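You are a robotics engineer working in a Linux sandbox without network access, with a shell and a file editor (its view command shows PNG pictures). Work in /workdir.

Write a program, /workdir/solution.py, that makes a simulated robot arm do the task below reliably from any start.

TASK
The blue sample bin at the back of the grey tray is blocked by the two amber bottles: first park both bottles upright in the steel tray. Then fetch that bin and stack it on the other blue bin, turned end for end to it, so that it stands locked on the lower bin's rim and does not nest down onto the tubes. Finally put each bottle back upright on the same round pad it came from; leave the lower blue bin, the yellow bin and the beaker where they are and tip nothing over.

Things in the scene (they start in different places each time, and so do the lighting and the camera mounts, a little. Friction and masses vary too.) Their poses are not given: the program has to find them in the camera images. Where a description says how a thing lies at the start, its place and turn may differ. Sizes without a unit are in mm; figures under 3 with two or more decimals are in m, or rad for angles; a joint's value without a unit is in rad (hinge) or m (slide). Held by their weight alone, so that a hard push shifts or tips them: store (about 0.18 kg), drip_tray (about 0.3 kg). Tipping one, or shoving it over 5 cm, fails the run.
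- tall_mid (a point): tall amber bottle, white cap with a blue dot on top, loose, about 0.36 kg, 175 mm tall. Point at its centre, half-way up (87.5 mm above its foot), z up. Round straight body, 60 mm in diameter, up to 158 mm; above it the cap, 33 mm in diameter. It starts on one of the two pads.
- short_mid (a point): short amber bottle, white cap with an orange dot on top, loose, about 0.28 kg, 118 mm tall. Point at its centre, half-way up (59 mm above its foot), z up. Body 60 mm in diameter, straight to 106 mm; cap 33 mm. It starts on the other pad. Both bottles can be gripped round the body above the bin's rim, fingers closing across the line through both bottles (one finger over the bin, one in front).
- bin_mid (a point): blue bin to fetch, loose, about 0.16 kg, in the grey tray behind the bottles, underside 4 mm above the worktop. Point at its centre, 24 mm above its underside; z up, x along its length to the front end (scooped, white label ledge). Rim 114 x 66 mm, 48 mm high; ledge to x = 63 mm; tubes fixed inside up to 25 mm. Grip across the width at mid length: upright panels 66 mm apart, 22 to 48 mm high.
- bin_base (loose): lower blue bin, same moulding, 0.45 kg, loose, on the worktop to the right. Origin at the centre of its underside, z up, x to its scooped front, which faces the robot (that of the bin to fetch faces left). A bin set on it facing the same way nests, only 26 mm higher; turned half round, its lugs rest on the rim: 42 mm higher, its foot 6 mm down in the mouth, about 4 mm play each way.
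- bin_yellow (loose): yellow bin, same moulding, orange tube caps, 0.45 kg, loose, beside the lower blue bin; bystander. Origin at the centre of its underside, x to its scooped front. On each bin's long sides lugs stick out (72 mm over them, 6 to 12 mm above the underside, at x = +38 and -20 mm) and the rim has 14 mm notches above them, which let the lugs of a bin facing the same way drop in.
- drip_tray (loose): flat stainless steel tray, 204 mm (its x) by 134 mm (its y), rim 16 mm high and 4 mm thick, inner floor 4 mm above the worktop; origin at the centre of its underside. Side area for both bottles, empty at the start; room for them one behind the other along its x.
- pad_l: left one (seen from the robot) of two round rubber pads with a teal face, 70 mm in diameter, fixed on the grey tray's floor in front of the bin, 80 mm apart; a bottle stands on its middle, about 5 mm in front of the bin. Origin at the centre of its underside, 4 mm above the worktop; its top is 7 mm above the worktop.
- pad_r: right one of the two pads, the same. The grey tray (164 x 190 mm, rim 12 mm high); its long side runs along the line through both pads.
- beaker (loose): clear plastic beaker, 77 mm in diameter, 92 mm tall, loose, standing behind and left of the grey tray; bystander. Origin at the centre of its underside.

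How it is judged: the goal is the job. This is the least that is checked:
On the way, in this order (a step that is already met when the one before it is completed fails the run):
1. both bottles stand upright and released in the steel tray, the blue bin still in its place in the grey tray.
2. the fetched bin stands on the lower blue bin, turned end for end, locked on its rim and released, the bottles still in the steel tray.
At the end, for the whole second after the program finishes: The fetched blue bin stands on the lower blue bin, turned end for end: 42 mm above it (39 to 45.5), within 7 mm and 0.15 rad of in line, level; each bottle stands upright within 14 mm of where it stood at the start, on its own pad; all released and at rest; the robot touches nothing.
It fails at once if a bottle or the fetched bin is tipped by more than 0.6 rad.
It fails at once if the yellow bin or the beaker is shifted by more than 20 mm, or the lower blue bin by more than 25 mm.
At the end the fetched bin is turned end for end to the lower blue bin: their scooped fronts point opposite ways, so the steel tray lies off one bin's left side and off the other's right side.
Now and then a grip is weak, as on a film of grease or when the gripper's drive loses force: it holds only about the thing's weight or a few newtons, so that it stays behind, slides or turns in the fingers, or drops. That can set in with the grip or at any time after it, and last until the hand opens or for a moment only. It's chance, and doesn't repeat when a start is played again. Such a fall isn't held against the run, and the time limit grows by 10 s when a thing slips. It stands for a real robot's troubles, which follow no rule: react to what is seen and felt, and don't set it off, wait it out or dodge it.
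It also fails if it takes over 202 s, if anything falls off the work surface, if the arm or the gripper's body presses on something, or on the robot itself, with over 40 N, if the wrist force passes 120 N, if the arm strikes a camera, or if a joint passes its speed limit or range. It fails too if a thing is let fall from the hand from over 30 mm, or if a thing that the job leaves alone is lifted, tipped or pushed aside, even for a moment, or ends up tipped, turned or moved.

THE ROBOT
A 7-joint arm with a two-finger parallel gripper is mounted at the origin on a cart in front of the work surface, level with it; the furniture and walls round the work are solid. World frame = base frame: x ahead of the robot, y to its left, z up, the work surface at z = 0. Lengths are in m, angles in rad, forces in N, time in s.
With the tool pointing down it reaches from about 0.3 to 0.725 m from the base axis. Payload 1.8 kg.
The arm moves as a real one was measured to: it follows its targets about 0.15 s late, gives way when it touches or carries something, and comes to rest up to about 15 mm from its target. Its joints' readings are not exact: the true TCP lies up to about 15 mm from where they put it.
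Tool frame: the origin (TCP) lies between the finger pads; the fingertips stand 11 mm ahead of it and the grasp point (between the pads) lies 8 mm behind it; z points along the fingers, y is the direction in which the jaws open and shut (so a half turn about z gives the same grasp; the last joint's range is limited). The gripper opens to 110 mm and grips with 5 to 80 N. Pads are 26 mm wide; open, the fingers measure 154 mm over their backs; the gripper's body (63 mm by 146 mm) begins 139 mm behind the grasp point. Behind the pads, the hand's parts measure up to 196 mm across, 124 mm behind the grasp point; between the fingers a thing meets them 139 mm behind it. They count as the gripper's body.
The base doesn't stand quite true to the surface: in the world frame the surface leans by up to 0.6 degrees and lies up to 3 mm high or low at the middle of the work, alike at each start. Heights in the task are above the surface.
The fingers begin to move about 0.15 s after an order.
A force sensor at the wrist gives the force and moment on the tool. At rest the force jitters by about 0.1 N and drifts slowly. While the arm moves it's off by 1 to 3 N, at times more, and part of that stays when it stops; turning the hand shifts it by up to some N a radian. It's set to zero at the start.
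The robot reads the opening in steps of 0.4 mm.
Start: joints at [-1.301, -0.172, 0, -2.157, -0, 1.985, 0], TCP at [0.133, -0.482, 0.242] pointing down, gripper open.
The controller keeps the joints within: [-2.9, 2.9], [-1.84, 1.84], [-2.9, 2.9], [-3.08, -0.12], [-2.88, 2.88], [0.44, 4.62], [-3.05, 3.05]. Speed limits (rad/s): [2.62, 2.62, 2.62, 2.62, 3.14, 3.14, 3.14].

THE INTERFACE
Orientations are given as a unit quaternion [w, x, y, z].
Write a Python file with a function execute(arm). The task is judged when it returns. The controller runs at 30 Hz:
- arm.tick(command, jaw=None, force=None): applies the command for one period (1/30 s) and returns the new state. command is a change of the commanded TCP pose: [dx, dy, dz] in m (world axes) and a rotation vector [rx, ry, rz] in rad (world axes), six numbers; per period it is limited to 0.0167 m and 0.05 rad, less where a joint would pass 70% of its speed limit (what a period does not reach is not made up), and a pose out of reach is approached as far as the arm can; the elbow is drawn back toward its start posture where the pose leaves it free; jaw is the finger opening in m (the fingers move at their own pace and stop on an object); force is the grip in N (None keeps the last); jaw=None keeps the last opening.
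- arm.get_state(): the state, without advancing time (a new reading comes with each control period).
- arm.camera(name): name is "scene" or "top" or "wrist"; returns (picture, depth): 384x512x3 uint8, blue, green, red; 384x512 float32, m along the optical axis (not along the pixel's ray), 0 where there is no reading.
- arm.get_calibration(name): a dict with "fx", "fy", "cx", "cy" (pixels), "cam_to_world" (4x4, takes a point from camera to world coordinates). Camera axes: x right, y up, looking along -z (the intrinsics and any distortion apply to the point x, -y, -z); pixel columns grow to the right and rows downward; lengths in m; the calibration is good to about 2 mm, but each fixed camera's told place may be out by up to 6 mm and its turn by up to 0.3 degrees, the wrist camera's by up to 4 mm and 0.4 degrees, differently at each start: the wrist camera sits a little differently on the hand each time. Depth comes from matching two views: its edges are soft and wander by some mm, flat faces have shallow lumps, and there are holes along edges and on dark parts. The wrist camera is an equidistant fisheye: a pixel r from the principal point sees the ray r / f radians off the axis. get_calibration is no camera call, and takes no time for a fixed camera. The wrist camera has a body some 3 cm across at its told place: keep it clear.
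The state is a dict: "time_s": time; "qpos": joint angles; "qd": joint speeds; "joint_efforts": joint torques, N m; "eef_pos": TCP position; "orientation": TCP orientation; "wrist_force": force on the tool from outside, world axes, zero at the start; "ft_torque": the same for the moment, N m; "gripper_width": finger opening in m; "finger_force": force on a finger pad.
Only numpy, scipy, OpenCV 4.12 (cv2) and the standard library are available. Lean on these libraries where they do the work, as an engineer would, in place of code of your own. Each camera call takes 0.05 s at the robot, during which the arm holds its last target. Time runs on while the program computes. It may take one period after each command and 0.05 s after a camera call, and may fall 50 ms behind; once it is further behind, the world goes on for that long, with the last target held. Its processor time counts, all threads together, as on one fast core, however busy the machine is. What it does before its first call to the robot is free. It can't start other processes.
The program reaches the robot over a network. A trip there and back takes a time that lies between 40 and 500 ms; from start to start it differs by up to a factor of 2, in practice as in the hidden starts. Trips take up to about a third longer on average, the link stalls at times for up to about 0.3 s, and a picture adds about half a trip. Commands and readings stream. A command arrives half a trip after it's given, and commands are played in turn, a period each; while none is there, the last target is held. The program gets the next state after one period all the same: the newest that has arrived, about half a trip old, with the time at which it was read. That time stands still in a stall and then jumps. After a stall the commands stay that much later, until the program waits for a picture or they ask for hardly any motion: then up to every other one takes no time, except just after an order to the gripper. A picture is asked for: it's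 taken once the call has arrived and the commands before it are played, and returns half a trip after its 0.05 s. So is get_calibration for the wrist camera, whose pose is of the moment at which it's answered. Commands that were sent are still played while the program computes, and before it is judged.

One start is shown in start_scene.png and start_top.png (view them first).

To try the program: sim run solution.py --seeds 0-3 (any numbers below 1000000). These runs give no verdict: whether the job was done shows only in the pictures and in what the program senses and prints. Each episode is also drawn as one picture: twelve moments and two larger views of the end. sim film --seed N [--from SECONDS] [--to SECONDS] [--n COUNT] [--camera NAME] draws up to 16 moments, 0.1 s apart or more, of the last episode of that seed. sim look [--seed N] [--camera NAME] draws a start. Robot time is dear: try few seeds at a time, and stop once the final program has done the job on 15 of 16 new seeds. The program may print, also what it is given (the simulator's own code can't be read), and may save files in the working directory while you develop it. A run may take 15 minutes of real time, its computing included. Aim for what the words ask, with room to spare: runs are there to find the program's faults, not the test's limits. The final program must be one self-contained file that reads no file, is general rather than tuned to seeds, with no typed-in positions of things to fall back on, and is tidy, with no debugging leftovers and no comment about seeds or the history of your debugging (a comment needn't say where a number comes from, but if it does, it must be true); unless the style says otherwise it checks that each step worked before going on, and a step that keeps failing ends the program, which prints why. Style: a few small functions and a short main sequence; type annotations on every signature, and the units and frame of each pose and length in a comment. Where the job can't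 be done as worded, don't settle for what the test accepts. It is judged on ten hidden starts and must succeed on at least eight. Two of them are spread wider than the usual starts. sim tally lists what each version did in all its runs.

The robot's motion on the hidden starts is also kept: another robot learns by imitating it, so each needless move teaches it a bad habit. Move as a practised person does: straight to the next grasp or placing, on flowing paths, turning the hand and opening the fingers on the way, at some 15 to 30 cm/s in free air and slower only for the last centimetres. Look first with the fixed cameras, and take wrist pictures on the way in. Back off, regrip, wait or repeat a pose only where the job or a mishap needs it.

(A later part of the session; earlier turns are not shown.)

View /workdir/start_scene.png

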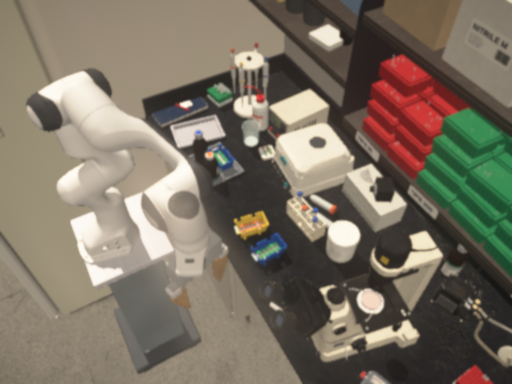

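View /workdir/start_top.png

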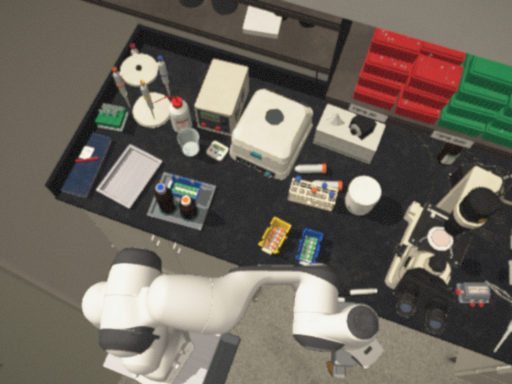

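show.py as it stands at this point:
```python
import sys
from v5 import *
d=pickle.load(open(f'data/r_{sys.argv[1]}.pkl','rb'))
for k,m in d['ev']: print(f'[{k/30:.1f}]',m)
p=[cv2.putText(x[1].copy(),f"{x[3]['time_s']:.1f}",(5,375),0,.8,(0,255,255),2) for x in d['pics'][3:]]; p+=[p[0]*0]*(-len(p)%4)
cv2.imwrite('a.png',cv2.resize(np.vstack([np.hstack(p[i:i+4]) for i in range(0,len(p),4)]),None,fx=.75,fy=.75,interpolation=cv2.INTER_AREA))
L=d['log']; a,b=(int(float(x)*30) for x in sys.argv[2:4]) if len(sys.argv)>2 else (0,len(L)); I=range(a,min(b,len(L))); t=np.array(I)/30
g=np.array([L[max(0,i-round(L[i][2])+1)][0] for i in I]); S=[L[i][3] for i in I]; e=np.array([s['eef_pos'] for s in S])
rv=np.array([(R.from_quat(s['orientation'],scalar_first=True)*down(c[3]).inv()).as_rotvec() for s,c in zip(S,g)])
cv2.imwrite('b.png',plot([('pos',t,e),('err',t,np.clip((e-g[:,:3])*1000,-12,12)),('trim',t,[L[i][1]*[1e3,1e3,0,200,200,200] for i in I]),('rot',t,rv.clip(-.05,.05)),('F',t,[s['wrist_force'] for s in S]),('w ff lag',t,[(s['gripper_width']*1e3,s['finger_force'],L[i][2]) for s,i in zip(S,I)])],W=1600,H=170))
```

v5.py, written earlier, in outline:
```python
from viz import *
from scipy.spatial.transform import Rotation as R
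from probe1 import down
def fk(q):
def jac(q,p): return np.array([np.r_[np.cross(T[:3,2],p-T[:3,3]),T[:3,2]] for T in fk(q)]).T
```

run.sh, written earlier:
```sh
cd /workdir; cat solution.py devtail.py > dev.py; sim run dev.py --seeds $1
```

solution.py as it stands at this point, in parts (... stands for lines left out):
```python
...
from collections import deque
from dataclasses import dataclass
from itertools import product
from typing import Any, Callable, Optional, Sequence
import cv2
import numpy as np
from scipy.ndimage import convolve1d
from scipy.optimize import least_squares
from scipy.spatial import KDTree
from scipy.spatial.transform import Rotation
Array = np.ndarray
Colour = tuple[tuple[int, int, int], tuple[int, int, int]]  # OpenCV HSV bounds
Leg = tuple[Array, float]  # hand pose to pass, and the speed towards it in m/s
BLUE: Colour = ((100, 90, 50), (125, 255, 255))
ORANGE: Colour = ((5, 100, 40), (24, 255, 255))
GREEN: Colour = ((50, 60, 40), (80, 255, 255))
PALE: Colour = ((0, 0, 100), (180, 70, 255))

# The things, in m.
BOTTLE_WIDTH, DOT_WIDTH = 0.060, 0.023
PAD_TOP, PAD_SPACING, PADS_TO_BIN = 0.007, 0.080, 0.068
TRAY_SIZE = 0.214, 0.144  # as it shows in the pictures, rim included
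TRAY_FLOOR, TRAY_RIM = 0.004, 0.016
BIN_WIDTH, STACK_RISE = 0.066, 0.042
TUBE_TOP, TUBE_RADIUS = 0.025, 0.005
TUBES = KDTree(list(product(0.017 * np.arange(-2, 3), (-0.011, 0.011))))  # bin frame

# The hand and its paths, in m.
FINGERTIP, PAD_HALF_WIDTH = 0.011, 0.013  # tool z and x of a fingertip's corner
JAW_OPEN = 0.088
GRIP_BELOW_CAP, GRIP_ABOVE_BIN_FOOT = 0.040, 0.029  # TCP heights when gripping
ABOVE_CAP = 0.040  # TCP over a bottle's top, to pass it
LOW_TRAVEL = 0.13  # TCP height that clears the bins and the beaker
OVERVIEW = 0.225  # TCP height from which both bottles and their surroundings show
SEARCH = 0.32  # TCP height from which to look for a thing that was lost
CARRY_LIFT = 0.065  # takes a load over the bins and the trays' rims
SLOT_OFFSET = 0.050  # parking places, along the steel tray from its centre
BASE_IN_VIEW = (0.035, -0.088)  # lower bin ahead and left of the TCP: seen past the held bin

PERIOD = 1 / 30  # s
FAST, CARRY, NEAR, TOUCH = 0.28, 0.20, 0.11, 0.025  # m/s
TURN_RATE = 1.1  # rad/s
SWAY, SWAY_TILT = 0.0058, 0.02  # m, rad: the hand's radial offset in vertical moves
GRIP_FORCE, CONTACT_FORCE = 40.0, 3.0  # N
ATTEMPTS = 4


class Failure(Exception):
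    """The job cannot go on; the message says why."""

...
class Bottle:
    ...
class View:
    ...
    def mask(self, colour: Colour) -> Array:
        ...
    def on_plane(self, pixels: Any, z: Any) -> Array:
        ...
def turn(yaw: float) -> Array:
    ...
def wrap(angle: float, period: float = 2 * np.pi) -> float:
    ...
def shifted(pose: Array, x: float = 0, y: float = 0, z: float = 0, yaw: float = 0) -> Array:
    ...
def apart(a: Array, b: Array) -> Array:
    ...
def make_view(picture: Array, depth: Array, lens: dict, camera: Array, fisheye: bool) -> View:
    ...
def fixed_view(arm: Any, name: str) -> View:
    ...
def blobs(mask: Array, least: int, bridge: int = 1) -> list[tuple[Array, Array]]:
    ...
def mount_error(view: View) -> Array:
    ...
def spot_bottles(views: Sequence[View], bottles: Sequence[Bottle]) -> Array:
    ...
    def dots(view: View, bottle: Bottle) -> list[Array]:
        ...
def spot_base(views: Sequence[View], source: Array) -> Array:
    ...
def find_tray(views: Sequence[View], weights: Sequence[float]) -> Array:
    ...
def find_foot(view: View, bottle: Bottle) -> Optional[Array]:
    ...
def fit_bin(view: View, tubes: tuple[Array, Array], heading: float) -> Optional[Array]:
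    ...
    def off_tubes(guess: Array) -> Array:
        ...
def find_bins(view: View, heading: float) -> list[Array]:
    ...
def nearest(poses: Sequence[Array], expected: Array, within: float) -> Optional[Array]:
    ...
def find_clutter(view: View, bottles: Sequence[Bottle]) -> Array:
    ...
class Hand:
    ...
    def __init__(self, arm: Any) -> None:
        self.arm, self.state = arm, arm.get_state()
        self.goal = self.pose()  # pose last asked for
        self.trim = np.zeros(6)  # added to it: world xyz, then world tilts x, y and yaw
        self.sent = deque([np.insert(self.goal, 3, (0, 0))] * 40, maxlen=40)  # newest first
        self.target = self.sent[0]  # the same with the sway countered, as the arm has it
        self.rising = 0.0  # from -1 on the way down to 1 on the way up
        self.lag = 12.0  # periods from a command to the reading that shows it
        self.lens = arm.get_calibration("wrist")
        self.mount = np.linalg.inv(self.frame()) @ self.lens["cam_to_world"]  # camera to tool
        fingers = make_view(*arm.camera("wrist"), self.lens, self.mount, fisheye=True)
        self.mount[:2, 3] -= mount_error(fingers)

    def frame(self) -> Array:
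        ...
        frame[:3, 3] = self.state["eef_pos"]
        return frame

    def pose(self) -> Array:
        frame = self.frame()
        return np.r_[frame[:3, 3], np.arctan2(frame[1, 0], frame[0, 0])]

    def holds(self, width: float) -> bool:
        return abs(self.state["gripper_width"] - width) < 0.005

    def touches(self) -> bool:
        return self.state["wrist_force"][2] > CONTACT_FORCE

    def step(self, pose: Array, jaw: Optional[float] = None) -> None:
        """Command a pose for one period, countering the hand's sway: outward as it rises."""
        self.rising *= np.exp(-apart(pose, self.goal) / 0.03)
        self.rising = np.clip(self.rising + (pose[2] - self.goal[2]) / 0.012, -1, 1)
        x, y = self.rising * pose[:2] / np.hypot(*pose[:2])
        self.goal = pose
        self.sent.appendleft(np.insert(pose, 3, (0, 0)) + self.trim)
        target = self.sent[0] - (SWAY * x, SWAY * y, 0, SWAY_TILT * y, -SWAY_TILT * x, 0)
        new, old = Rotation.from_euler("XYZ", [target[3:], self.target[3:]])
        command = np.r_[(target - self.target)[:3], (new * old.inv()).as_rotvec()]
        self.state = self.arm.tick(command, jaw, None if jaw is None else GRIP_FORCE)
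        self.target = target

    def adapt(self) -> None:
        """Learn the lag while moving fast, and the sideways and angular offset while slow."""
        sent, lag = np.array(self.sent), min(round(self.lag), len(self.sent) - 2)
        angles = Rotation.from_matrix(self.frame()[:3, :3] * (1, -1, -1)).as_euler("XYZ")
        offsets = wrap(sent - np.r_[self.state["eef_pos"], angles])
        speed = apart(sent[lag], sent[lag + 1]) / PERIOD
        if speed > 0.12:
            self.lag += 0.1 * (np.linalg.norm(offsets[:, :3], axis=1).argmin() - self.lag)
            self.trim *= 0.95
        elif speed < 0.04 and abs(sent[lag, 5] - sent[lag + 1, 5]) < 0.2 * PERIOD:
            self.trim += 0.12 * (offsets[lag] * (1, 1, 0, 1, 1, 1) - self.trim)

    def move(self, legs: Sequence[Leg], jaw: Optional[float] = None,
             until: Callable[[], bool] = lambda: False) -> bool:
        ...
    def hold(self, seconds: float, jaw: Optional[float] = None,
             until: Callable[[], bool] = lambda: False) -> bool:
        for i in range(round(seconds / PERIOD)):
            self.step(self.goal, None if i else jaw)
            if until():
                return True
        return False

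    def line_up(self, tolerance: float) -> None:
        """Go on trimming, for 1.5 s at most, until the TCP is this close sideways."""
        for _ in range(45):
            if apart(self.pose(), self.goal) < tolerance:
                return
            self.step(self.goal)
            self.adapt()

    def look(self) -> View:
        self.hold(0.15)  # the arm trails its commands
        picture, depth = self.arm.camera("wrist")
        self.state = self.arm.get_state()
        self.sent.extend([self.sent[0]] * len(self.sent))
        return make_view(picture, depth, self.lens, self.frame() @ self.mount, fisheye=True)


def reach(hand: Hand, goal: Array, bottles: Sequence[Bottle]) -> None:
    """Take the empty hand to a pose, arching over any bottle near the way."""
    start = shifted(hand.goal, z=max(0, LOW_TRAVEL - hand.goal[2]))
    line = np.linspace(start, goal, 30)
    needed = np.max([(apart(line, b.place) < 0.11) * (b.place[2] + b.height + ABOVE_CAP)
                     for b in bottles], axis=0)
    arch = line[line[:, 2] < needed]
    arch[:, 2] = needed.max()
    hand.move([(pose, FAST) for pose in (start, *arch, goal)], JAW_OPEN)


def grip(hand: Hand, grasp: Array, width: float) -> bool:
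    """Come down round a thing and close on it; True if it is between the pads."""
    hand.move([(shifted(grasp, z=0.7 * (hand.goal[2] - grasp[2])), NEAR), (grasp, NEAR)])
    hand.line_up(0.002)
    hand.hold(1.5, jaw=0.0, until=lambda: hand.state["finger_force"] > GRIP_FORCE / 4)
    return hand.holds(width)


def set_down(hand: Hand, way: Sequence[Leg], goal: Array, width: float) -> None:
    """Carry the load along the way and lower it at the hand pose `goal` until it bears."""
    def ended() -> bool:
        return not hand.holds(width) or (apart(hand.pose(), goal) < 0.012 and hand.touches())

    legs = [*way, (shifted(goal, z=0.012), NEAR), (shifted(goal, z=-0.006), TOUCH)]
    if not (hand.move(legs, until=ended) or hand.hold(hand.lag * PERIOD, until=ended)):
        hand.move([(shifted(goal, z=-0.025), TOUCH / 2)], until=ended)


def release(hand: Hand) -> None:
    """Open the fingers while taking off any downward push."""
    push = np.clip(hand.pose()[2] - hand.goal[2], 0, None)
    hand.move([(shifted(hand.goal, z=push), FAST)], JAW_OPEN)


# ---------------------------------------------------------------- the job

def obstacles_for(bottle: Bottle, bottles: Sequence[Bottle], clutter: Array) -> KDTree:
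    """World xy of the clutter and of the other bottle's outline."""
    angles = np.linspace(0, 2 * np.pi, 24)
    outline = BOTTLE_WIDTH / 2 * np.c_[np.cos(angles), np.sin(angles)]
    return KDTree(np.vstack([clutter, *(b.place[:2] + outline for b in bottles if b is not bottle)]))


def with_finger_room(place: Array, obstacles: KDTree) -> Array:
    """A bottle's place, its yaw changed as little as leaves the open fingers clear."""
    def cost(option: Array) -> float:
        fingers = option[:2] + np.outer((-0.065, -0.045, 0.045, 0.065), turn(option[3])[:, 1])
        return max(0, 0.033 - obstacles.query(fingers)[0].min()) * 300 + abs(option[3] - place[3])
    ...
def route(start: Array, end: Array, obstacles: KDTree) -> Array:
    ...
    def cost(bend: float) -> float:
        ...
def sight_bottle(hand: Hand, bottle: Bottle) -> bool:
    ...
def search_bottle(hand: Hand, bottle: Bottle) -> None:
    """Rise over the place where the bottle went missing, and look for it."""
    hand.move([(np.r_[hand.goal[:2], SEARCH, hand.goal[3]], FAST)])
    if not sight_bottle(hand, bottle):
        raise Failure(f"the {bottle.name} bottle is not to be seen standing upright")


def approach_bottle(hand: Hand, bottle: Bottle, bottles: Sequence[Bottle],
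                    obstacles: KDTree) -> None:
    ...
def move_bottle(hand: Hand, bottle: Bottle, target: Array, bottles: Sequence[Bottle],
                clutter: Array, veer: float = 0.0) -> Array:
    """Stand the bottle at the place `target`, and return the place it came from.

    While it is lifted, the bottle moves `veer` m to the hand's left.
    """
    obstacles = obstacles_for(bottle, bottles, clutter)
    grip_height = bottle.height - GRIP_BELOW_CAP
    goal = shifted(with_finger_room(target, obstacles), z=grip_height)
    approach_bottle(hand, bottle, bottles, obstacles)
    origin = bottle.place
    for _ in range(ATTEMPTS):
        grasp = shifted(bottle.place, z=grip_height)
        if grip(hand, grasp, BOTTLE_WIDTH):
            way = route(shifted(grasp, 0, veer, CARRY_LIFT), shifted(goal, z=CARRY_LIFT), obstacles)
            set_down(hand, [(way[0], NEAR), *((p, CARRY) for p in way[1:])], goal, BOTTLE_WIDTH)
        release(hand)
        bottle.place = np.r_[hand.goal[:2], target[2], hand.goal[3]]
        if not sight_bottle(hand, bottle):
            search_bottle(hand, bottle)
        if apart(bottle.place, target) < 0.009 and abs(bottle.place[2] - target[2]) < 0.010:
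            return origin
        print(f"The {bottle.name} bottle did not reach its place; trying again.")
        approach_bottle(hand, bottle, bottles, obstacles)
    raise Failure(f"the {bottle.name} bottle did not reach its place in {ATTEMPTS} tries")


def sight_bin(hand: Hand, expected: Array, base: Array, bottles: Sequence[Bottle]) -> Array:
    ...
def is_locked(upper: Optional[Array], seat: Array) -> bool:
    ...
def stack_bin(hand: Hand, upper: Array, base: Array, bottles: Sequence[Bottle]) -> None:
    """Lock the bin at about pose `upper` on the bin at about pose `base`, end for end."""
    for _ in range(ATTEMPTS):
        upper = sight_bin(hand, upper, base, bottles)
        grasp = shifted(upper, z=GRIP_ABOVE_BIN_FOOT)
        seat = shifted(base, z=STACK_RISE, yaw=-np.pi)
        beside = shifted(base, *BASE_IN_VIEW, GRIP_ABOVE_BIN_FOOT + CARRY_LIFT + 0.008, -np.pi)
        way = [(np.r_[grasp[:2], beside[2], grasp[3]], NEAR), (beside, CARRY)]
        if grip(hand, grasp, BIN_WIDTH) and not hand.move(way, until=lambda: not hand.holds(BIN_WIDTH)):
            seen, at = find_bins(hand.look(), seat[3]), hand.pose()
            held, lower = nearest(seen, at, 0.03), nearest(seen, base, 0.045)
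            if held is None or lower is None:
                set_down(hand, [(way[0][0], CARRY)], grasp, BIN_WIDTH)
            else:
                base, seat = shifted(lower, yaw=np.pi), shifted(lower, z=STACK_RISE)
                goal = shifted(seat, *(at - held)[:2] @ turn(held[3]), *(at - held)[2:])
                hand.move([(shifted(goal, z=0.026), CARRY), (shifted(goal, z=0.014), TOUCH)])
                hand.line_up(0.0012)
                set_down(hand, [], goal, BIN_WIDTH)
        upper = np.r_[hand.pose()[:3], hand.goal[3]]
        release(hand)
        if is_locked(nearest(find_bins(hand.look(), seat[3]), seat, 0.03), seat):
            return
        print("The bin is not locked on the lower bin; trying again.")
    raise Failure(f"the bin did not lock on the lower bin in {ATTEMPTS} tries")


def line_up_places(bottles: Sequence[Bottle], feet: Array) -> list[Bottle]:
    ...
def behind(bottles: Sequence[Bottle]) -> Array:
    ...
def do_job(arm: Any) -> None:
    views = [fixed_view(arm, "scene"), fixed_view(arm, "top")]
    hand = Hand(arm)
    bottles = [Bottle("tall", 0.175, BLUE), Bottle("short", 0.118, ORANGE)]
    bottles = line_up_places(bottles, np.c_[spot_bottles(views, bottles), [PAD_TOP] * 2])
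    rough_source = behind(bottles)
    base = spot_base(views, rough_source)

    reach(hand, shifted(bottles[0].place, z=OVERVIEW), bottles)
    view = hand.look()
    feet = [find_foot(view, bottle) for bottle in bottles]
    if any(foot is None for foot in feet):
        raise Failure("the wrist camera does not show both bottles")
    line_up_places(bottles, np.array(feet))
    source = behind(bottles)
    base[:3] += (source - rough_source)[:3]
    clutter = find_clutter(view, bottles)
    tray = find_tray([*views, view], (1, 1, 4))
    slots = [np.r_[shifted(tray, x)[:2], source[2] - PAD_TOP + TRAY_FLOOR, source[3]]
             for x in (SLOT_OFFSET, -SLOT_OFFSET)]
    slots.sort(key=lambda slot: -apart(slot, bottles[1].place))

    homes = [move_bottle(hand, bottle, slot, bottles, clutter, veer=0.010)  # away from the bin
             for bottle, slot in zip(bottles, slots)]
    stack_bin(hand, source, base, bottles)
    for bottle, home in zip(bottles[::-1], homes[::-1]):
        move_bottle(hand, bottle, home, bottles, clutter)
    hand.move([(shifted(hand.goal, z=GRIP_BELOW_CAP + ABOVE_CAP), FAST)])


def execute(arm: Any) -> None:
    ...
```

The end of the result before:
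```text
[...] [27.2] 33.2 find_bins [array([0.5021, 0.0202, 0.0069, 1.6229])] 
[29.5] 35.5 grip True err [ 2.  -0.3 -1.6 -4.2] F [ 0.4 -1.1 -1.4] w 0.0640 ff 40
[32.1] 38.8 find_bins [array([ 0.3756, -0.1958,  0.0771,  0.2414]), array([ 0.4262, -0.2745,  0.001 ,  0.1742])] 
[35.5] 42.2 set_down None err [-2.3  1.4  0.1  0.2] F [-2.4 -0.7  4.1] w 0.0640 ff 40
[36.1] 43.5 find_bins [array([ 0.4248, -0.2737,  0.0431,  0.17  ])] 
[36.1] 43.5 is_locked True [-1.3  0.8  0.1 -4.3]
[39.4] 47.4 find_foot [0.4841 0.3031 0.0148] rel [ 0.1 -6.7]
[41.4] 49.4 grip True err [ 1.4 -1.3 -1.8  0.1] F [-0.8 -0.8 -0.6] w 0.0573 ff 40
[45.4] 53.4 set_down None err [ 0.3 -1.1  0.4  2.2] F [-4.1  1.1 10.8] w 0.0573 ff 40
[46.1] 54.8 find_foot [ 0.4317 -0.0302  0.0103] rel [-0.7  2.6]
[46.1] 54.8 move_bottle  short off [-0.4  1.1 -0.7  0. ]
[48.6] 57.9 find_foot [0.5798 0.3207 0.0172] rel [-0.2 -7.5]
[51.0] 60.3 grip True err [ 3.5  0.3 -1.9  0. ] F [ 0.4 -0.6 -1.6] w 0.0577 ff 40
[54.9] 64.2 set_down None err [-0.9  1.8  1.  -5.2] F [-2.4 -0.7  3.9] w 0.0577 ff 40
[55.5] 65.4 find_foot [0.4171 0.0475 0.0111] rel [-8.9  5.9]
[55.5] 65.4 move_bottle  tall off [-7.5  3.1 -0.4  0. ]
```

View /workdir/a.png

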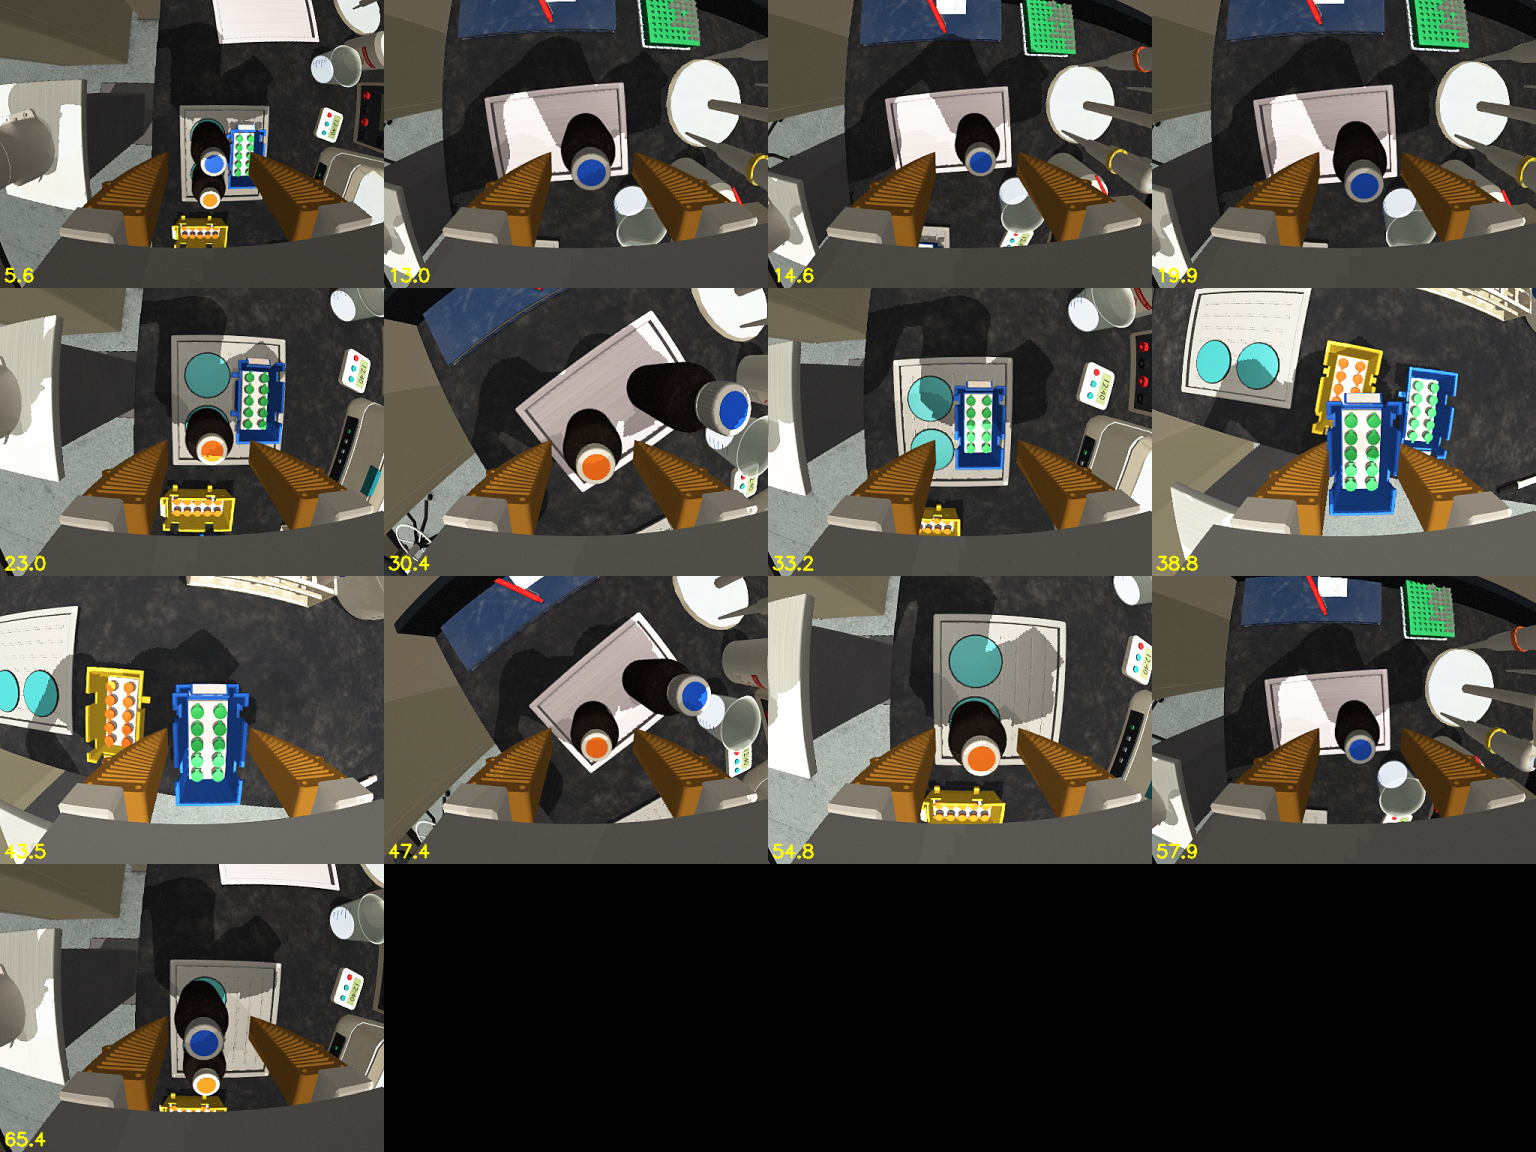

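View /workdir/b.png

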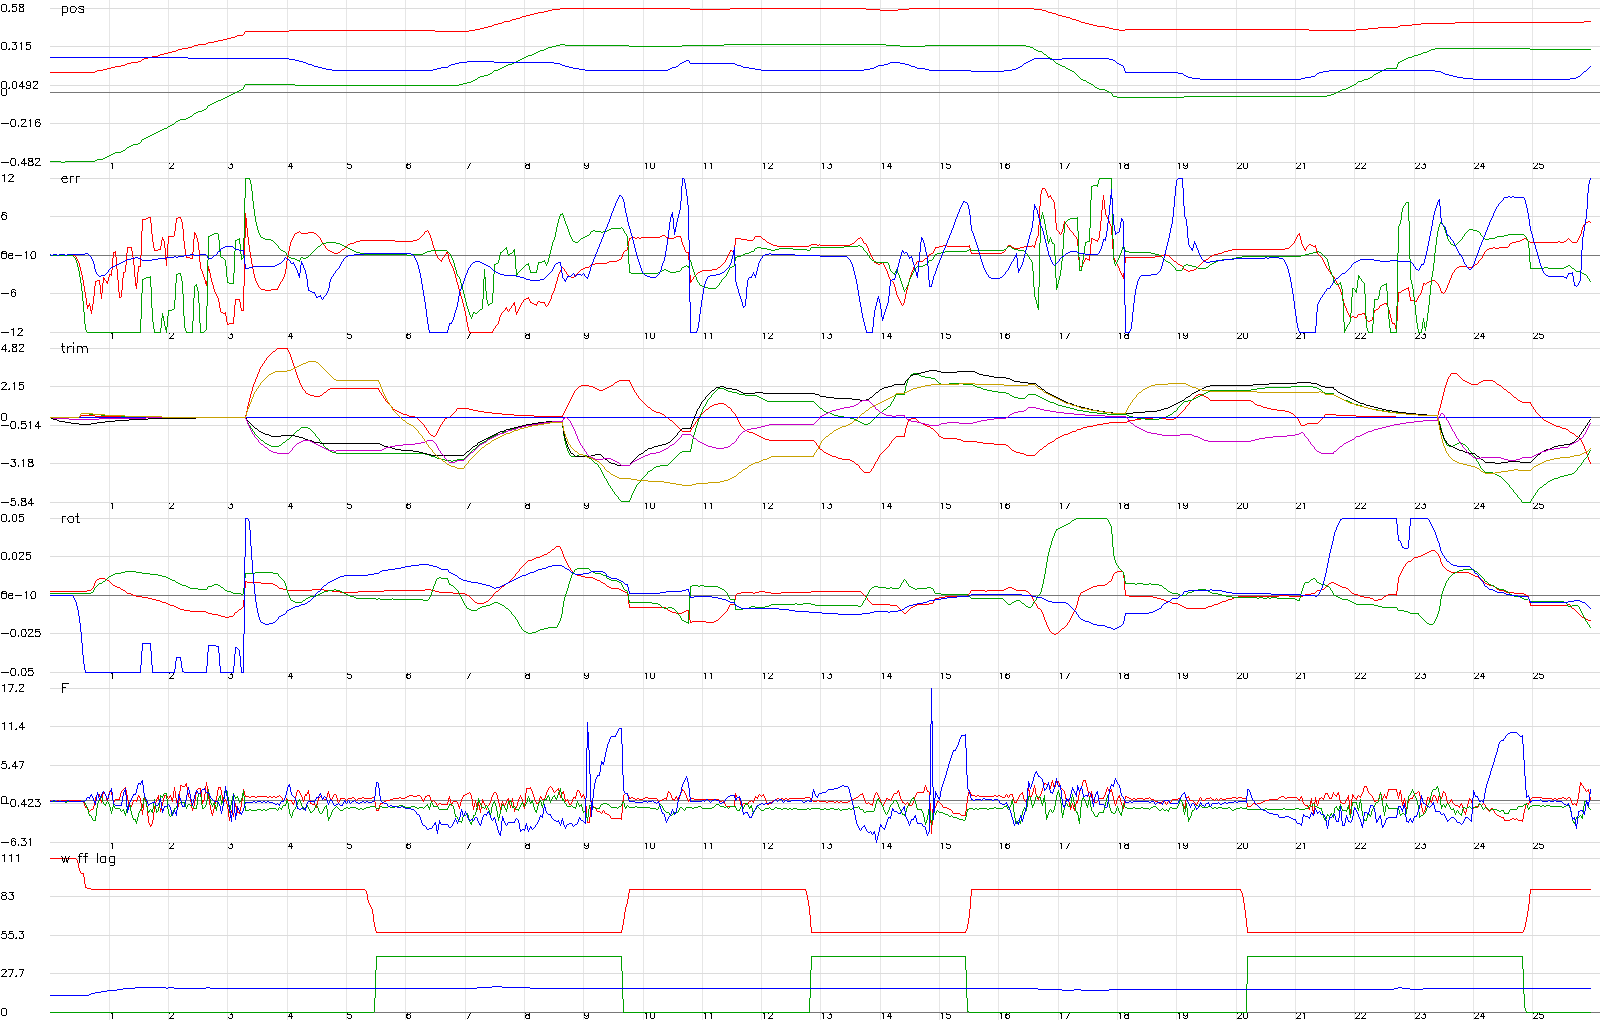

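```bash
cd /workdir; python3 show.py 12999 27 49 >/dev/null; cat > t4.py <<'E'
import solution as S
from v5 import *
D=[pickle.load(open(f,'rb')) for f in sorted(glob.glob('data/r_*'))]
d=pickle.load(open('data/r_62177.pkl','rb')); Hm=np.zeros((300,600))
for dd in (d,D[0]):
  for n,im,dep,st,k in dd['pics'][3:]:
    v=S.make_view(im,dep,dd['cal']['wrist'],pose(st)@dd['mount'],True);P=v.points; P=P[(cv2.erode(np.uint8(dep>0),np.ones((3,3)))>0)&(P[...,0]>.6)&(P[...,0]<.89)&(abs(P[...,1])<.59)&(S.apart(P,st['eef_pos'])>.105)]
    np.maximum.at(Hm,(((.9-P[:,0])/.002).astype(int),((.6-P[:,1])/.002).astype(int)),P[:,2])
for y in np.arange(.5,-.5,-.05):
    c=Hm[:,int((.6-y)/.002):int((.65-y)/.002)]
    print(round(y,2),[round(.9-.002*np.max(np.nonzero((c>h).sum(1)>1)[0],initial=0),3) for h in (.08,.13,.17,.21,.28)])
for d in D:
    o=[]
    for n,im,dep,st,k in d['pics'][3:]:
        if st['eef_pos'][1]<.22 and len(o)<9 and st['gripper_width']>.08 and st['time_s']<37:
            o+=[(b*1000).round(0)[[0,1,3]] for b in S.find_bins(S.make_view(im,dep,d['cal']['wrist'],pose(st)@d['mount'],True),1.4)[:1] if abs(b[3]-1.4)<.7]
    print(*o)
E
python3 t4.py
```

View /workdir/b.png

```text
0.5 [np.float64(0.72), np.float64(0.72), np.float64(0.72), np.float64(0.72), np.float64(0.9)]
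0.45 [np.float64(0.722), np.float64(0.722), np.float64(0.722), np.float64(0.722), np.float64(0.9)]
0.4 [np.float64(0.7), np.float64(0.7), np.float64(0.7), np.float64(0.7), np.float64(0.702)]
0.35 [np.float64(0.602), np.float64(0.602), np.float64(0.686), np.float64(0.686), np.float64(0.702)]
0.3 [np.float64(0.72), np.float64(0.72), np.float64(0.726), np.float64(0.726), np.float64(0.9)]
0.25 [np.float64(0.602), np.float64(0.602), np.float64(0.74), np.float64(0.9), np.float64(0.9)]
0.2 [np.float64(0.622), np.float64(0.638), np.float64(0.762), np.float64(0.9), np.float64(0.9)]
0.15 [np.float64(0.612), np.float64(0.612), np.float64(0.612), np.float64(0.612), np.float64(0.9)]
0.1 [np.float64(0.75), np.float64(0.75), np.float64(0.9), np.float64(0.9), np.float64(0.9)]
0.05 [np.float64(0.684), np.float64(0.688), np.float64(0.9), np.float64(0.9), np.float64(0.9)]
0.0 [np.float64(0.636), np.float64(0.668), np.float64(0.668), np.float64(0.9), np.float64(0.9)]
-0.05 [np.float64(0.626), np.float64(0.626), np.float64(0.9), np.float64(0.9), np.float64(0.9)]
-0.1 [np.float64(0.664), np.float64(0.666), np.float64(0.67), np.float64(0.67), np.float64(0.9)]
-0.15 [np.float64(0.666), np.float64(0.668), np.float64(0.732), np.float64(0.9), np.float64(0.9)]
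-0.2 [np.float64(0.634), np.float64(0.788), np.float64(0.9), np.float64(0.9), np.float64(0.9)]
-0.25 [np.float64(0.612), np.float64(0.9), np.float64(0.9), np.float64(0.9), np.float64(0.9)]
-0.3 [np.float64(0.614), np.float64(0.9), np.float64(0.9), np.float64(0.9), np.float64(0.9)]
-0.35 [np.float64(0.614), np.float64(0.9), np.float64(0.9), np.float64(0.9), np.float64(0.9)]
-0.4 [np.float64(0.622), np.float64(0.9), np.float64(0.9), np.float64(0.9), np.float64(0.9)]
-0.45 [np.float64(0.62), np.float64(0.9), np.float64(0.9), np.float64(0.9), np.float64(0.9)]
[ 569.  -80. 1378.] [ 572.  -72. 1381.]
[ 536.   84. 1495.] [ 537.   85. 1498.] [ 536.   93. 1494.]
[ 504.  152. 1678.] [ 506.  154. 1675.] [ 503.  160. 1681.]
[ 576.  -39. 1216.] [ 578.  -39. 1141.] [ 583.  -32. 1156.]
[ 544.   -8. 1214.] [ 545.   -6. 1182.] [ 548.    0. 1231.]
[ 500.   11. 1615.] [ 503.   14. 1623.] [ 502.   20. 1623.]
[ 517.  -83. 1003.] [ 518.  -74. 1010.]
[ 557.   82. 1651.] [ 556.   87. 1645.] [ 557.   91. 1650.]
```

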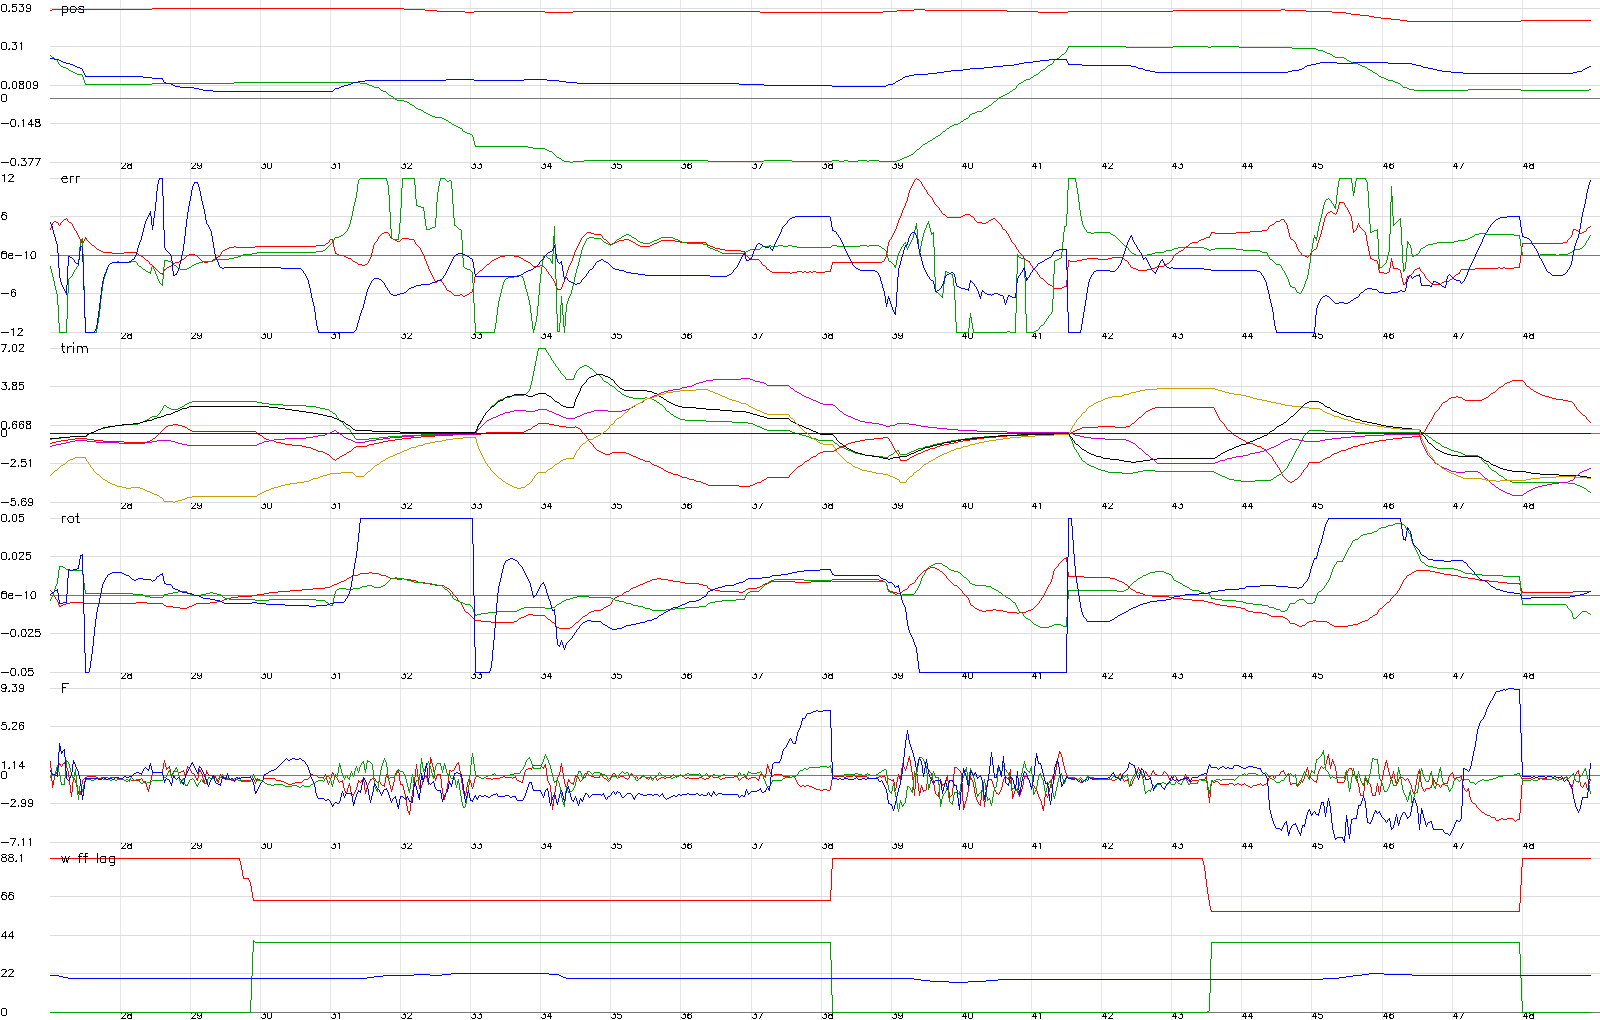

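```bash
cd /workdir; cat > ed.py <<'E'
s=open('solution.py').read()
def rep(a,b):
    global s
    assert s.count(a)==1,a
    s=s.replace(a,b)
def between(a,b,new):
    global s
    i=s.index(a); j=s.index(b,i); s=s[:i]+new+s[j:]
def save(): open('solution.py','w').write(s)
E
python3 - <<'E'
from ed import *
rep("FAST, CARRY, NEAR, TOUCH = 0.28, 0.20, 0.11, 0.025  # m/s","FAST, CARRY, NEAR, TOUCH = 0.28, 0.20, 0.10, 0.025  # m/s")
rep("GRIP_FORCE, CONTACT_FORCE = 40.0, 3.0  # N","GRIP_FORCE, CONTACT_FORCE, BLOCKED_FORCE = 35.0, 2.0, 10.0  # N")
rep("""        self.lens = arm""","""        self.pushes = deque([0.0] * 5, maxlen=5)  # latest upward forces on the tool, N
        self.lens = arm""")
between("    def holds(","    def step(",'''    def is_firm(self) -> bool:
        return self.state["finger_force"] > GRIP_FORCE / 3

    def is_empty(self) -> bool:
        return self.state["gripper_width"] < 0.02

    def is_pushed(self, force: float) -> bool:
        return np.median(self.pushes) > force

''')
rep("""        self.state = self.arm.tick(command, jaw, None if jaw is None else GRIP_FORCE)
        self.target = target
""","""        state = self.arm.tick(command, jaw, None if jaw is None else GRIP_FORCE)
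        if state["time_s"] > self.state["time_s"]:
            self.pushes.append(state["wrist_force"][2])
        self.state, self.target = state, target
""")
between("        sent, lag = np.array","    def move(",'''        sent, lag = np.array(self.sent), round(np.clip(self.lag, 5, len(self.sent) - 6))
        angles = Rotation.from_matrix(self.frame()[:3, :3] * (1, -1, -1)).as_euler("XYZ")
        offsets = wrap(sent - np.r_[self.state["eef_pos"], angles])
        rates = (sent[lag - 5] - sent[lag + 5]) / (10 * PERIOD)
        if np.hypot(*rates[:2]) > 0.12:
            self.lag += 0.1 * (np.linalg.norm(offsets[:, :3], axis=1).argmin() - self.lag)
            self.trim *= 0.95
        elif np.hypot(*rates[:2]) < 0.025 and abs(rates[5]) < 0.2:
            self.trim += 0.12 * (offsets[lag] * (1, 1, 0, 1, 1, 1) - self.trim)

''')
between("    def line_up(","    def look(","")
between("def reach(","# ---------------------------------------------------------------- the job",'''def reach(hand: Hand, goal: Array, bottles: Sequence[Bottle]) -> None:
    """Take the empty hand to a pose, arching over any bottle that the fingers would brush."""
    start = shifted(hand.goal, z=max(0, LOW_TRAVEL - hand.goal[2]))
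    line = np.linspace(start, goal, 40)
    needed = np.zeros(len(line))
    for (i, pose), bottle in product(enumerate(line), bottles):
        if np.all(abs((bottle.place - pose)[:2] @ turn(pose[3])) < BRUSH_RANGE):
            needed[i] = max(needed[i], bottle.place[2] + bottle.height + ABOVE_CAP)
    arch = line.copy()
    arch[:, 2] = np.minimum(np.maximum.accumulate(needed), np.maximum.accumulate(needed[::-1])[::-1])
    hand.move([(pose, FAST) for pose in (start, *arch[arch[:, 2] > line[:, 2]], goal)], JAW_OPEN)


def grip(hand: Hand, grasp: Array, width: float) -> bool:
    """Come down to the hand pose `grasp` and close; True if a thing this wide is held firmly."""
    centred = shifted(grasp, z=0.7 * (hand.goal[2] - grasp[2]))
    legs = [(centred, NEAR), (shifted(grasp, z=0.02), NEAR), (grasp, 1.5 * TOUCH)]
    if hand.move(legs, until=lambda: hand.is_pushed(BLOCKED_FORCE)):
        return False
    firm = hand.hold(1.5, jaw=0.0, until=hand.is_firm)
    return firm and abs(hand.state["gripper_width"] - width) < 0.006


def set_down(hand: Hand, way: Sequence[Leg], goal: Array) -> None:
    """Carry the load along the way, and lower it at the hand pose `goal` until it bears.

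    Stops at once if the load is lost.
    """
    def ended() -> bool:
        return hand.is_empty() or (apart(hand.goal, goal) < 1e-4 and hand.is_pushed(CONTACT_FORCE))

    legs = [*way, (shifted(goal, z=0.024), NEAR), (shifted(goal, z=-0.006), TOUCH)]
    if not (hand.move(legs, until=ended) or hand.hold(hand.lag * PERIOD, until=ended)):
        hand.move([(shifted(goal, z=-0.025), TOUCH / 2)], until=ended)


def release(hand: Hand) -> None:
    """Open the fingers while easing off the downward push; a hard push is eased off first."""
    if hand.is_pushed(BLOCKED_FORCE):
        hand.move([(np.r_[hand.goal[:2], hand.pose()[2], hand.goal[3]], FAST)])
    hand.move([(shifted(hand.goal, z=max(0, hand.pose()[2] - hand.goal[2])), FAST)], JAW_OPEN)


''')
rep("LOW_TRAVEL = 0.13","BRUSH_RANGE = 0.06, 0.115  # tool x and y within which a bottle's axis is too near the fingers\nLOW_TRAVEL = 0.13")
rep("SLOT_OFFSET = 0.050  # parking places, along the steel tray from its centre","SLOTS = 0.045, -0.052  # parking places, along the steel tray from its centre")
rep("for x in (SLOT_OFFSET, -SLOT_OFFSET)]","for x in SLOTS]")
rep("source[2] - PAD_TOP + TRAY_FLOOR, source[3]]\n            ","source[2:]]")
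rep("TRAY_FLOOR, TRAY_RIM = 0.004, 0.016","TRAY_RIM = 0.016")
rep("""    hand.move([(np.r_[hand.goal[:2], SEARCH, hand.goal[3]], FAST)])
""","""    hand.move([(np.r_[pose[:2], SEARCH, pose[3]], FAST) for pose in (hand.goal, bottle.place)])
""")
rep("clutter: Array, veer: float = 0.0) -> Array:","clutter: Array, tolerance: float, veer: float = 0.0) -> Array:")
rep("Stand the bottle at the place `target`, and return the place it came from.","Stand the bottle within `tolerance` m of the place `target`; return where it came from.")
rep("], goal, BOTTLE_WIDTH)\n        release(hand)\n        bottle.place = np.r_[hand.goal[:2], target[2], hand.goal[3]]\n","], goal)\n        bottle.place = np.r_[hand.pose()[:2], bottle.place[2], hand.goal[3]]\n        release(hand)\n")
rep("target) < 0.009 and abs(bottle.place[2] - target[2]) < 0.010","target) < tolerance and abs(bottle.place[2] - target[2]) < 0.009")
rep("clutter, veer=0.010)  # away from the bin","clutter, tolerance=0.016, veer=0.010)")
rep("home, bottles, clutter)","home, bottles, clutter, tolerance=0.009)")
rep("grasp, BIN_WIDTH)\n            else","grasp)\n            else")
rep("until=lambda: not hand.holds(BIN_WIDTH))","until=hand.is_empty)")
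between("                hand.move([(shifted(goal, z=0.026)","        upper = np.r_","                set_down(hand, [(shifted(goal, z=0.032), CARRY), (shifted(goal, z=0.024), TOUCH)], goal)\n")
save()
E
rm data/r_*; bash run.sh 8-13 | grep -v drawn; for f in data/r_*; do python3 -c "
import pickle,sys
print('$f');[print(m) for k,m in pickle.load(open('$f','rb'))['ev'] if 'grip' in m or 'set_down' in m]"; done
```

```text
seed 8: ran (14.42 s, 0.3 s of it while the program computed)
  peaks (forces smoothed over 0.04 s; joint_speed as a share of its limit): {'wrist_N': 9.65, 'joint_speed': 0.23}
  printed:
    Traceback (most recent call last):
      File "/workdir/dev.py", line 608, in execute
        try: _ex(r)
             ~~~^^^
      File "/workdir/dev.py", line 574, in execute
        do_job(arm)
        ~~~~~~^^^^^
      File "/workdir/dev.py", line 564, in do_job
        homes = [move_bottle(hand, bottle, slot, bottles, clutter, tolerance=0.016, veer=0.010)
                 ~~~~~~~~~~~^^^^^^^^^^^^^^^^^^^^^^^^^^^^^^^^^^^^^^^^^^^^^^^^^^^^^^^^^^^^^^^^^^^
      File "/workdir/dev.py", line 598, in g
        o=f(*a,**k); st=arm.get_state(); x=''
      File "/workdir/dev.py", line 477, in move_bottle
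        set_down(hand, [(way[0], NEAR), *((p, CARRY) for p in way[1:])], goal)
        ~~~~~~~~^^^^^^^^^^^^^^^^^^^^^^^^^^^^^^^^^^^^^^^^^^^^^^^^^^^^^^^^^^^^^^
      File "/workdir/dev.py", line 599, in g
        if n in('grip','set_down'): x=f"err {((r.hand.pose()-a[-2])*1000).round(1)} F {st['wrist_force'].round(1)} w {st['gripper_width']:.4f} ff {st['finger_force']:.0f}"
                                               ~~~~~~~~~~~~~^~~~~~
    ValueError: setting an array element with a sequence. The requested array has an inhomogeneous shape after 2 dimensions. The detected shape was (25, 2) + inhomogeneous part.
    
    /workdir/data/r_73322.pkl
seed 9: ran (14.1 s, 0.23 s of it while the program computed)
  peaks (forces smoothed over 0.04 s; joint_speed as a share of its limit): {'wrist_N': 8.7, 'joint_speed': 0.24}
  printed:
    Traceback (most recent call last):
      File "/workdir/dev.py", line 608, in execute
        try: _ex(r)
             ~~~^^^
      File "/workdir/dev.py", line 574, in execute
        do_job(arm)
        ~~~~~~^^^^^
      File "/workdir/dev.py", line 564, in do_job
        homes = [move_bottle(hand, bottle, slot, bottles, clutter, tolerance=0.016, veer=0.010)
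                 ~~~~~~~~~~~^^^^^^^^^^^^^^^^^^^^^^^^^^^^^^^^^^^^^^^^^^^^^^^^^^^^^^^^^^^^^^^^^^^
      File "/workdir/dev.py", line 598, in g
        o=f(*a,**k); st=arm.get_state(); x=''
      File "/workdir/dev.py", line 477, in move_bottle
        set_down(hand, [(way[0], NEAR), *((p, CARRY) for p in way[1:])], goal)
        ~~~~~~~~^^^^^^^^^^^^^^^^^^^^^^^^^^^^^^^^^^^^^^^^^^^^^^^^^^^^^^^^^^^^^^
      File "/workdir/dev.py", line 599, in g
        if n in('grip','set_down'): x=f"err {((r.hand.pose()-a[-2])*1000).round(1)} F {st['wrist_force'].round(1)} w {st['gripper_width']:.4f} ff {st['finger_force']:.0f}"
                                               ~~~~~~~~~~~~~^~~~~~
    ValueError: setting an array element with a sequence. The requested array has an inhomogeneous shape after 2 dimensions. The detected shape was (25, 2) + inhomogeneous part.
    
    /workdir/data/r_86116.pkl
seed 10: ran (15.11 s, 0.3 s of it while the program computed)
  peaks (forces smoothed over 0.04 s; joint_speed as a share of its limit): {'wrist_N': 8.15, 'joint_speed': 0.22}
  printed:
    Traceback (most recent call last):
      File "/workdir/dev.py", line 608, in execute
        try: _ex(r)
             ~~~^^^
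      File "/workdir/dev.py", line 574, in execute
        do_job(arm)
        ~~~~~~^^^^^
      File "/workdir/dev.py", line 564, in do_job
        homes = [move_bottle(hand, bottle, slot, bottles, clutter, tolerance=0.016, veer=0.010)
                 ~~~~~~~~~~~^^^^^^^^^^^^^^^^^^^^^^^^^^^^^^^^^^^^^^^^^^^^^^^^^^^^^^^^^^^^^^^^^^^
      File "/workdir/dev.py", line 598, in g
        o=f(*a,**k); st=arm.get_state(); x=''
      File "/workdir/dev.py", line 477, in move_bottle
        set_down(hand, [(way[0], NEAR), *((p, CARRY) for p in way[1:])], goal)
        ~~~~~~~~^^^^^^^^^^^^^^^^^^^^^^^^^^^^^^^^^^^^^^^^^^^^^^^^^^^^^^^^^^^^^^
      File "/workdir/dev.py", line 599, in g
        if n in('grip','set_down'): x=f"err {((r.hand.pose()-a[-2])*1000).round(1)} F {st['wrist_force'].round(1)} w {st['gripper_width']:.4f} ff {st['finger_force']:.0f}"
                                               ~~~~~~~~~~~~~^~~~~~
    ValueError: setting an array element with a sequence. The requested array has an inhomogeneous shape after 2 dimensions. The detected shape was (25, 2) + inhomogeneous part.
    
    /workdir/data/r_36124.pkl
seed 11: ran (13.46 s, 0.33 s of it while the program computed)
  peaks (forces smoothed over 0.04 s; joint_speed as a share of its limit): {'wrist_N': 9.59, 'joint_speed': 0.24}
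  printed:
    Traceback (most recent call last):
      File "/workdir/dev.py", line 608, in execute
        try: _ex(r)
             ~~~^^^
      File "/workdir/dev.py", line 574, in execute
        do_job(arm)
        ~~~~~~^^^^^
      File "/workdir/dev.py", line 564, in do_job
        homes = [move_bottle(hand, bottle, slot, bottles, clutter, tolerance=0.016, veer=0.010)
                 ~~~~~~~~~~~^^^^^^^^^^^^^^^^^^^^^^^^^^^^^^^^^^^^^^^^^^^^^^^^^^^^^^^^^^^^^^^^^^^
      File "/workdir/dev.py", line 598, in g
        o=f(*a,**k); st=arm.get_state(); x=''
      File "/workdir/dev.py", line 477, in move_bottle
        set_down(hand, [(way[0], NEAR), *((p, CARRY) for p in way[1:])], goal)
        ~~~~~~~~^^^^^^^^^^^^^^^^^^^^^^^^^^^^^^^^^^^^^^^^^^^^^^^^^^^^^^^^^^^^^^
      File "/workdir/dev.py", line 599, in g
        if n in('grip','set_down'): x=f"err {((r.hand.pose()-a[-2])*1000).round(1)} F {st['wrist_force'].round(1)} w {st['gripper_width']:.4f} ff {st['finger_force']:.0f}"
                                               ~~~~~~~~~~~~~^~~~~~
    ValueError: setting an array element with a sequence. The requested array has an inhomogeneous shape after 2 dimensions. The detected shape was (25, 2) + inhomogeneous part.
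    
    /workdir/data/r_52506.pkl
seed 12: ran (16.57 s, 0.35 s of it while the program computed)
  peaks (forces smoothed over 0.04 s; joint_speed as a share of its limit): {'wrist_N': 7.93, 'joint_speed': 0.28}
  printed:
    Traceback (most recent call last):
      File "/workdir/dev.py", line 608, in execute
        try: _ex(r)
             ~~~^^^
      File "/workdir/dev.py", line 574, in execute
        do_job(arm)
        ~~~~~~^^^^^
      File "/workdir/dev.py", line 564, in do_job
        homes = [move_bottle(hand, bottle, slot, bottles, clutter, tolerance=0.016, veer=0.010)
                 ~~~~~~~~~~~^^^^^^^^^^^^^^^^^^^^^^^^^^^^^^^^^^^^^^^^^^^^^^^^^^^^^^^^^^^^^^^^^^^
      File "/workdir/dev.py", line 598, in g
        o=f(*a,**k); st=arm.get_state(); x=''
      File "/workdir/dev.py", line 477, in move_bottle
        set_down(hand, [(way[0], NEAR), *((p, CARRY) for p in way[1:])], goal)
        ~~~~~~~~^^^^^^^^^^^^^^^^^^^^^^^^^^^^^^^^^^^^^^^^^^^^^^^^^^^^^^^^^^^^^^
      File "/workdir/dev.py", line 599, in g
        if n in('grip','set_down'): x=f"err {((r.hand.pose()-a[-2])*1000).round(1)} F {st['wrist_force'].round(1)} w {st['gripper_width']:.4f} ff {st['finger_force']:.0f}"
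                                               ~~~~~~~~~~~~~^~~~~~
    ValueError: setting an array element with a sequence. The requested array has an inhomogeneous shape after 2 dimensions. The detected shape was (25, 2) + inhomogeneous part.
    
    /workdir/data/r_16329.pkl
seed 13: ran (15.2 s, 0.4 s of it while the program computed)
  peaks (forces smoothed over 0.04 s; joint_speed as a share of its limit): {'wrist_N': 7.67, 'joint_speed': 0.32}
  printed:
    Traceback (most recent call last):
      File "/workdir/dev.py", line 608, in execute
        try: _ex(r)
             ~~~^^^
      File "/workdir/dev.py", line 574, in execute
        do_job(arm)
        ~~~~~~^^^^^
      File "/workdir/dev.py", line 564, in do_job
        homes = [move_bottle(hand, bottle, slot, bottles, clutter, tolerance=0.016, veer=0.010)
                 ~~~~~~~~~~~^^^^^^^^^^^^^^^^^^^^^^^^^^^^^^^^^^^^^^^^^^^^^^^^^^^^^^^^^^^^^^^^^^^
      File "/workdir/dev.py", line 598, in g
        o=f(*a,**k); st=arm.get_state(); x=''
      File "/workdir/dev.py", line 477, in move_bottle
        set_down(hand, [(way[0], NEAR), *((p, CARRY) for p in way[1:])], goal)
        ~~~~~~~~^^^^^^^^^^^^^^^^^^^^^^^^^^^^^^^^^^^^^^^^^^^^^^^^^^^^^^^^^^^^^^
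      File "/workdir/dev.py", line 599, in g
        if n in('grip','set_down'): x=f"err {((r.hand.pose()-a[-2])*1000).round(1)} F {st['wrist_force'].round(1)} w {st['gripper_width']:.4f} ff {st['finger_force']:.0f}"
                                               ~~~~~~~~~~~~~^~~~~~
    ValueError: setting an array element with a sequence. The requested array has an inhomogeneous shape after 2 dimensions. The detected shape was (25, 2) + inhomogeneous part.
    
    /workdir/data/r_24246.pkl
6 run
data/r_16329.pkl
10.3 grip True err [ 0.7 -0.7  0.5  1.6] F [ 0.3  0.2 -0.8] w 0.0577 ff 35
data/r_24246.pkl
9.1 grip True err [ 0.6 -0.1  0.6  5.6] F [ 1.1 -0.2 -0.4] w 0.0577 ff 35
data/r_36124.pkl
8.9 grip True err [0.9 0.1 0.7 5.2] F [-0.8 -0.4  2.8] w 0.0577 ff 35
data/r_52506.pkl
8.0 grip True err [ 0.7  0.2  1.1 14. ] F [-0.8  0.6  0.5] w 0.0573 ff 36
data/r_73322.pkl
8.4 grip True err [ 1.6 -0.3  1.2 18.4] F [ 3.4  1.1 -1.5] w 0.0573 ff 37
data/r_86116.pkl
8.5 grip True err [ 1.3  0.3  1.1 16.3] F [-2.5 -0.5  1.9] w 0.0573 ff 35
```

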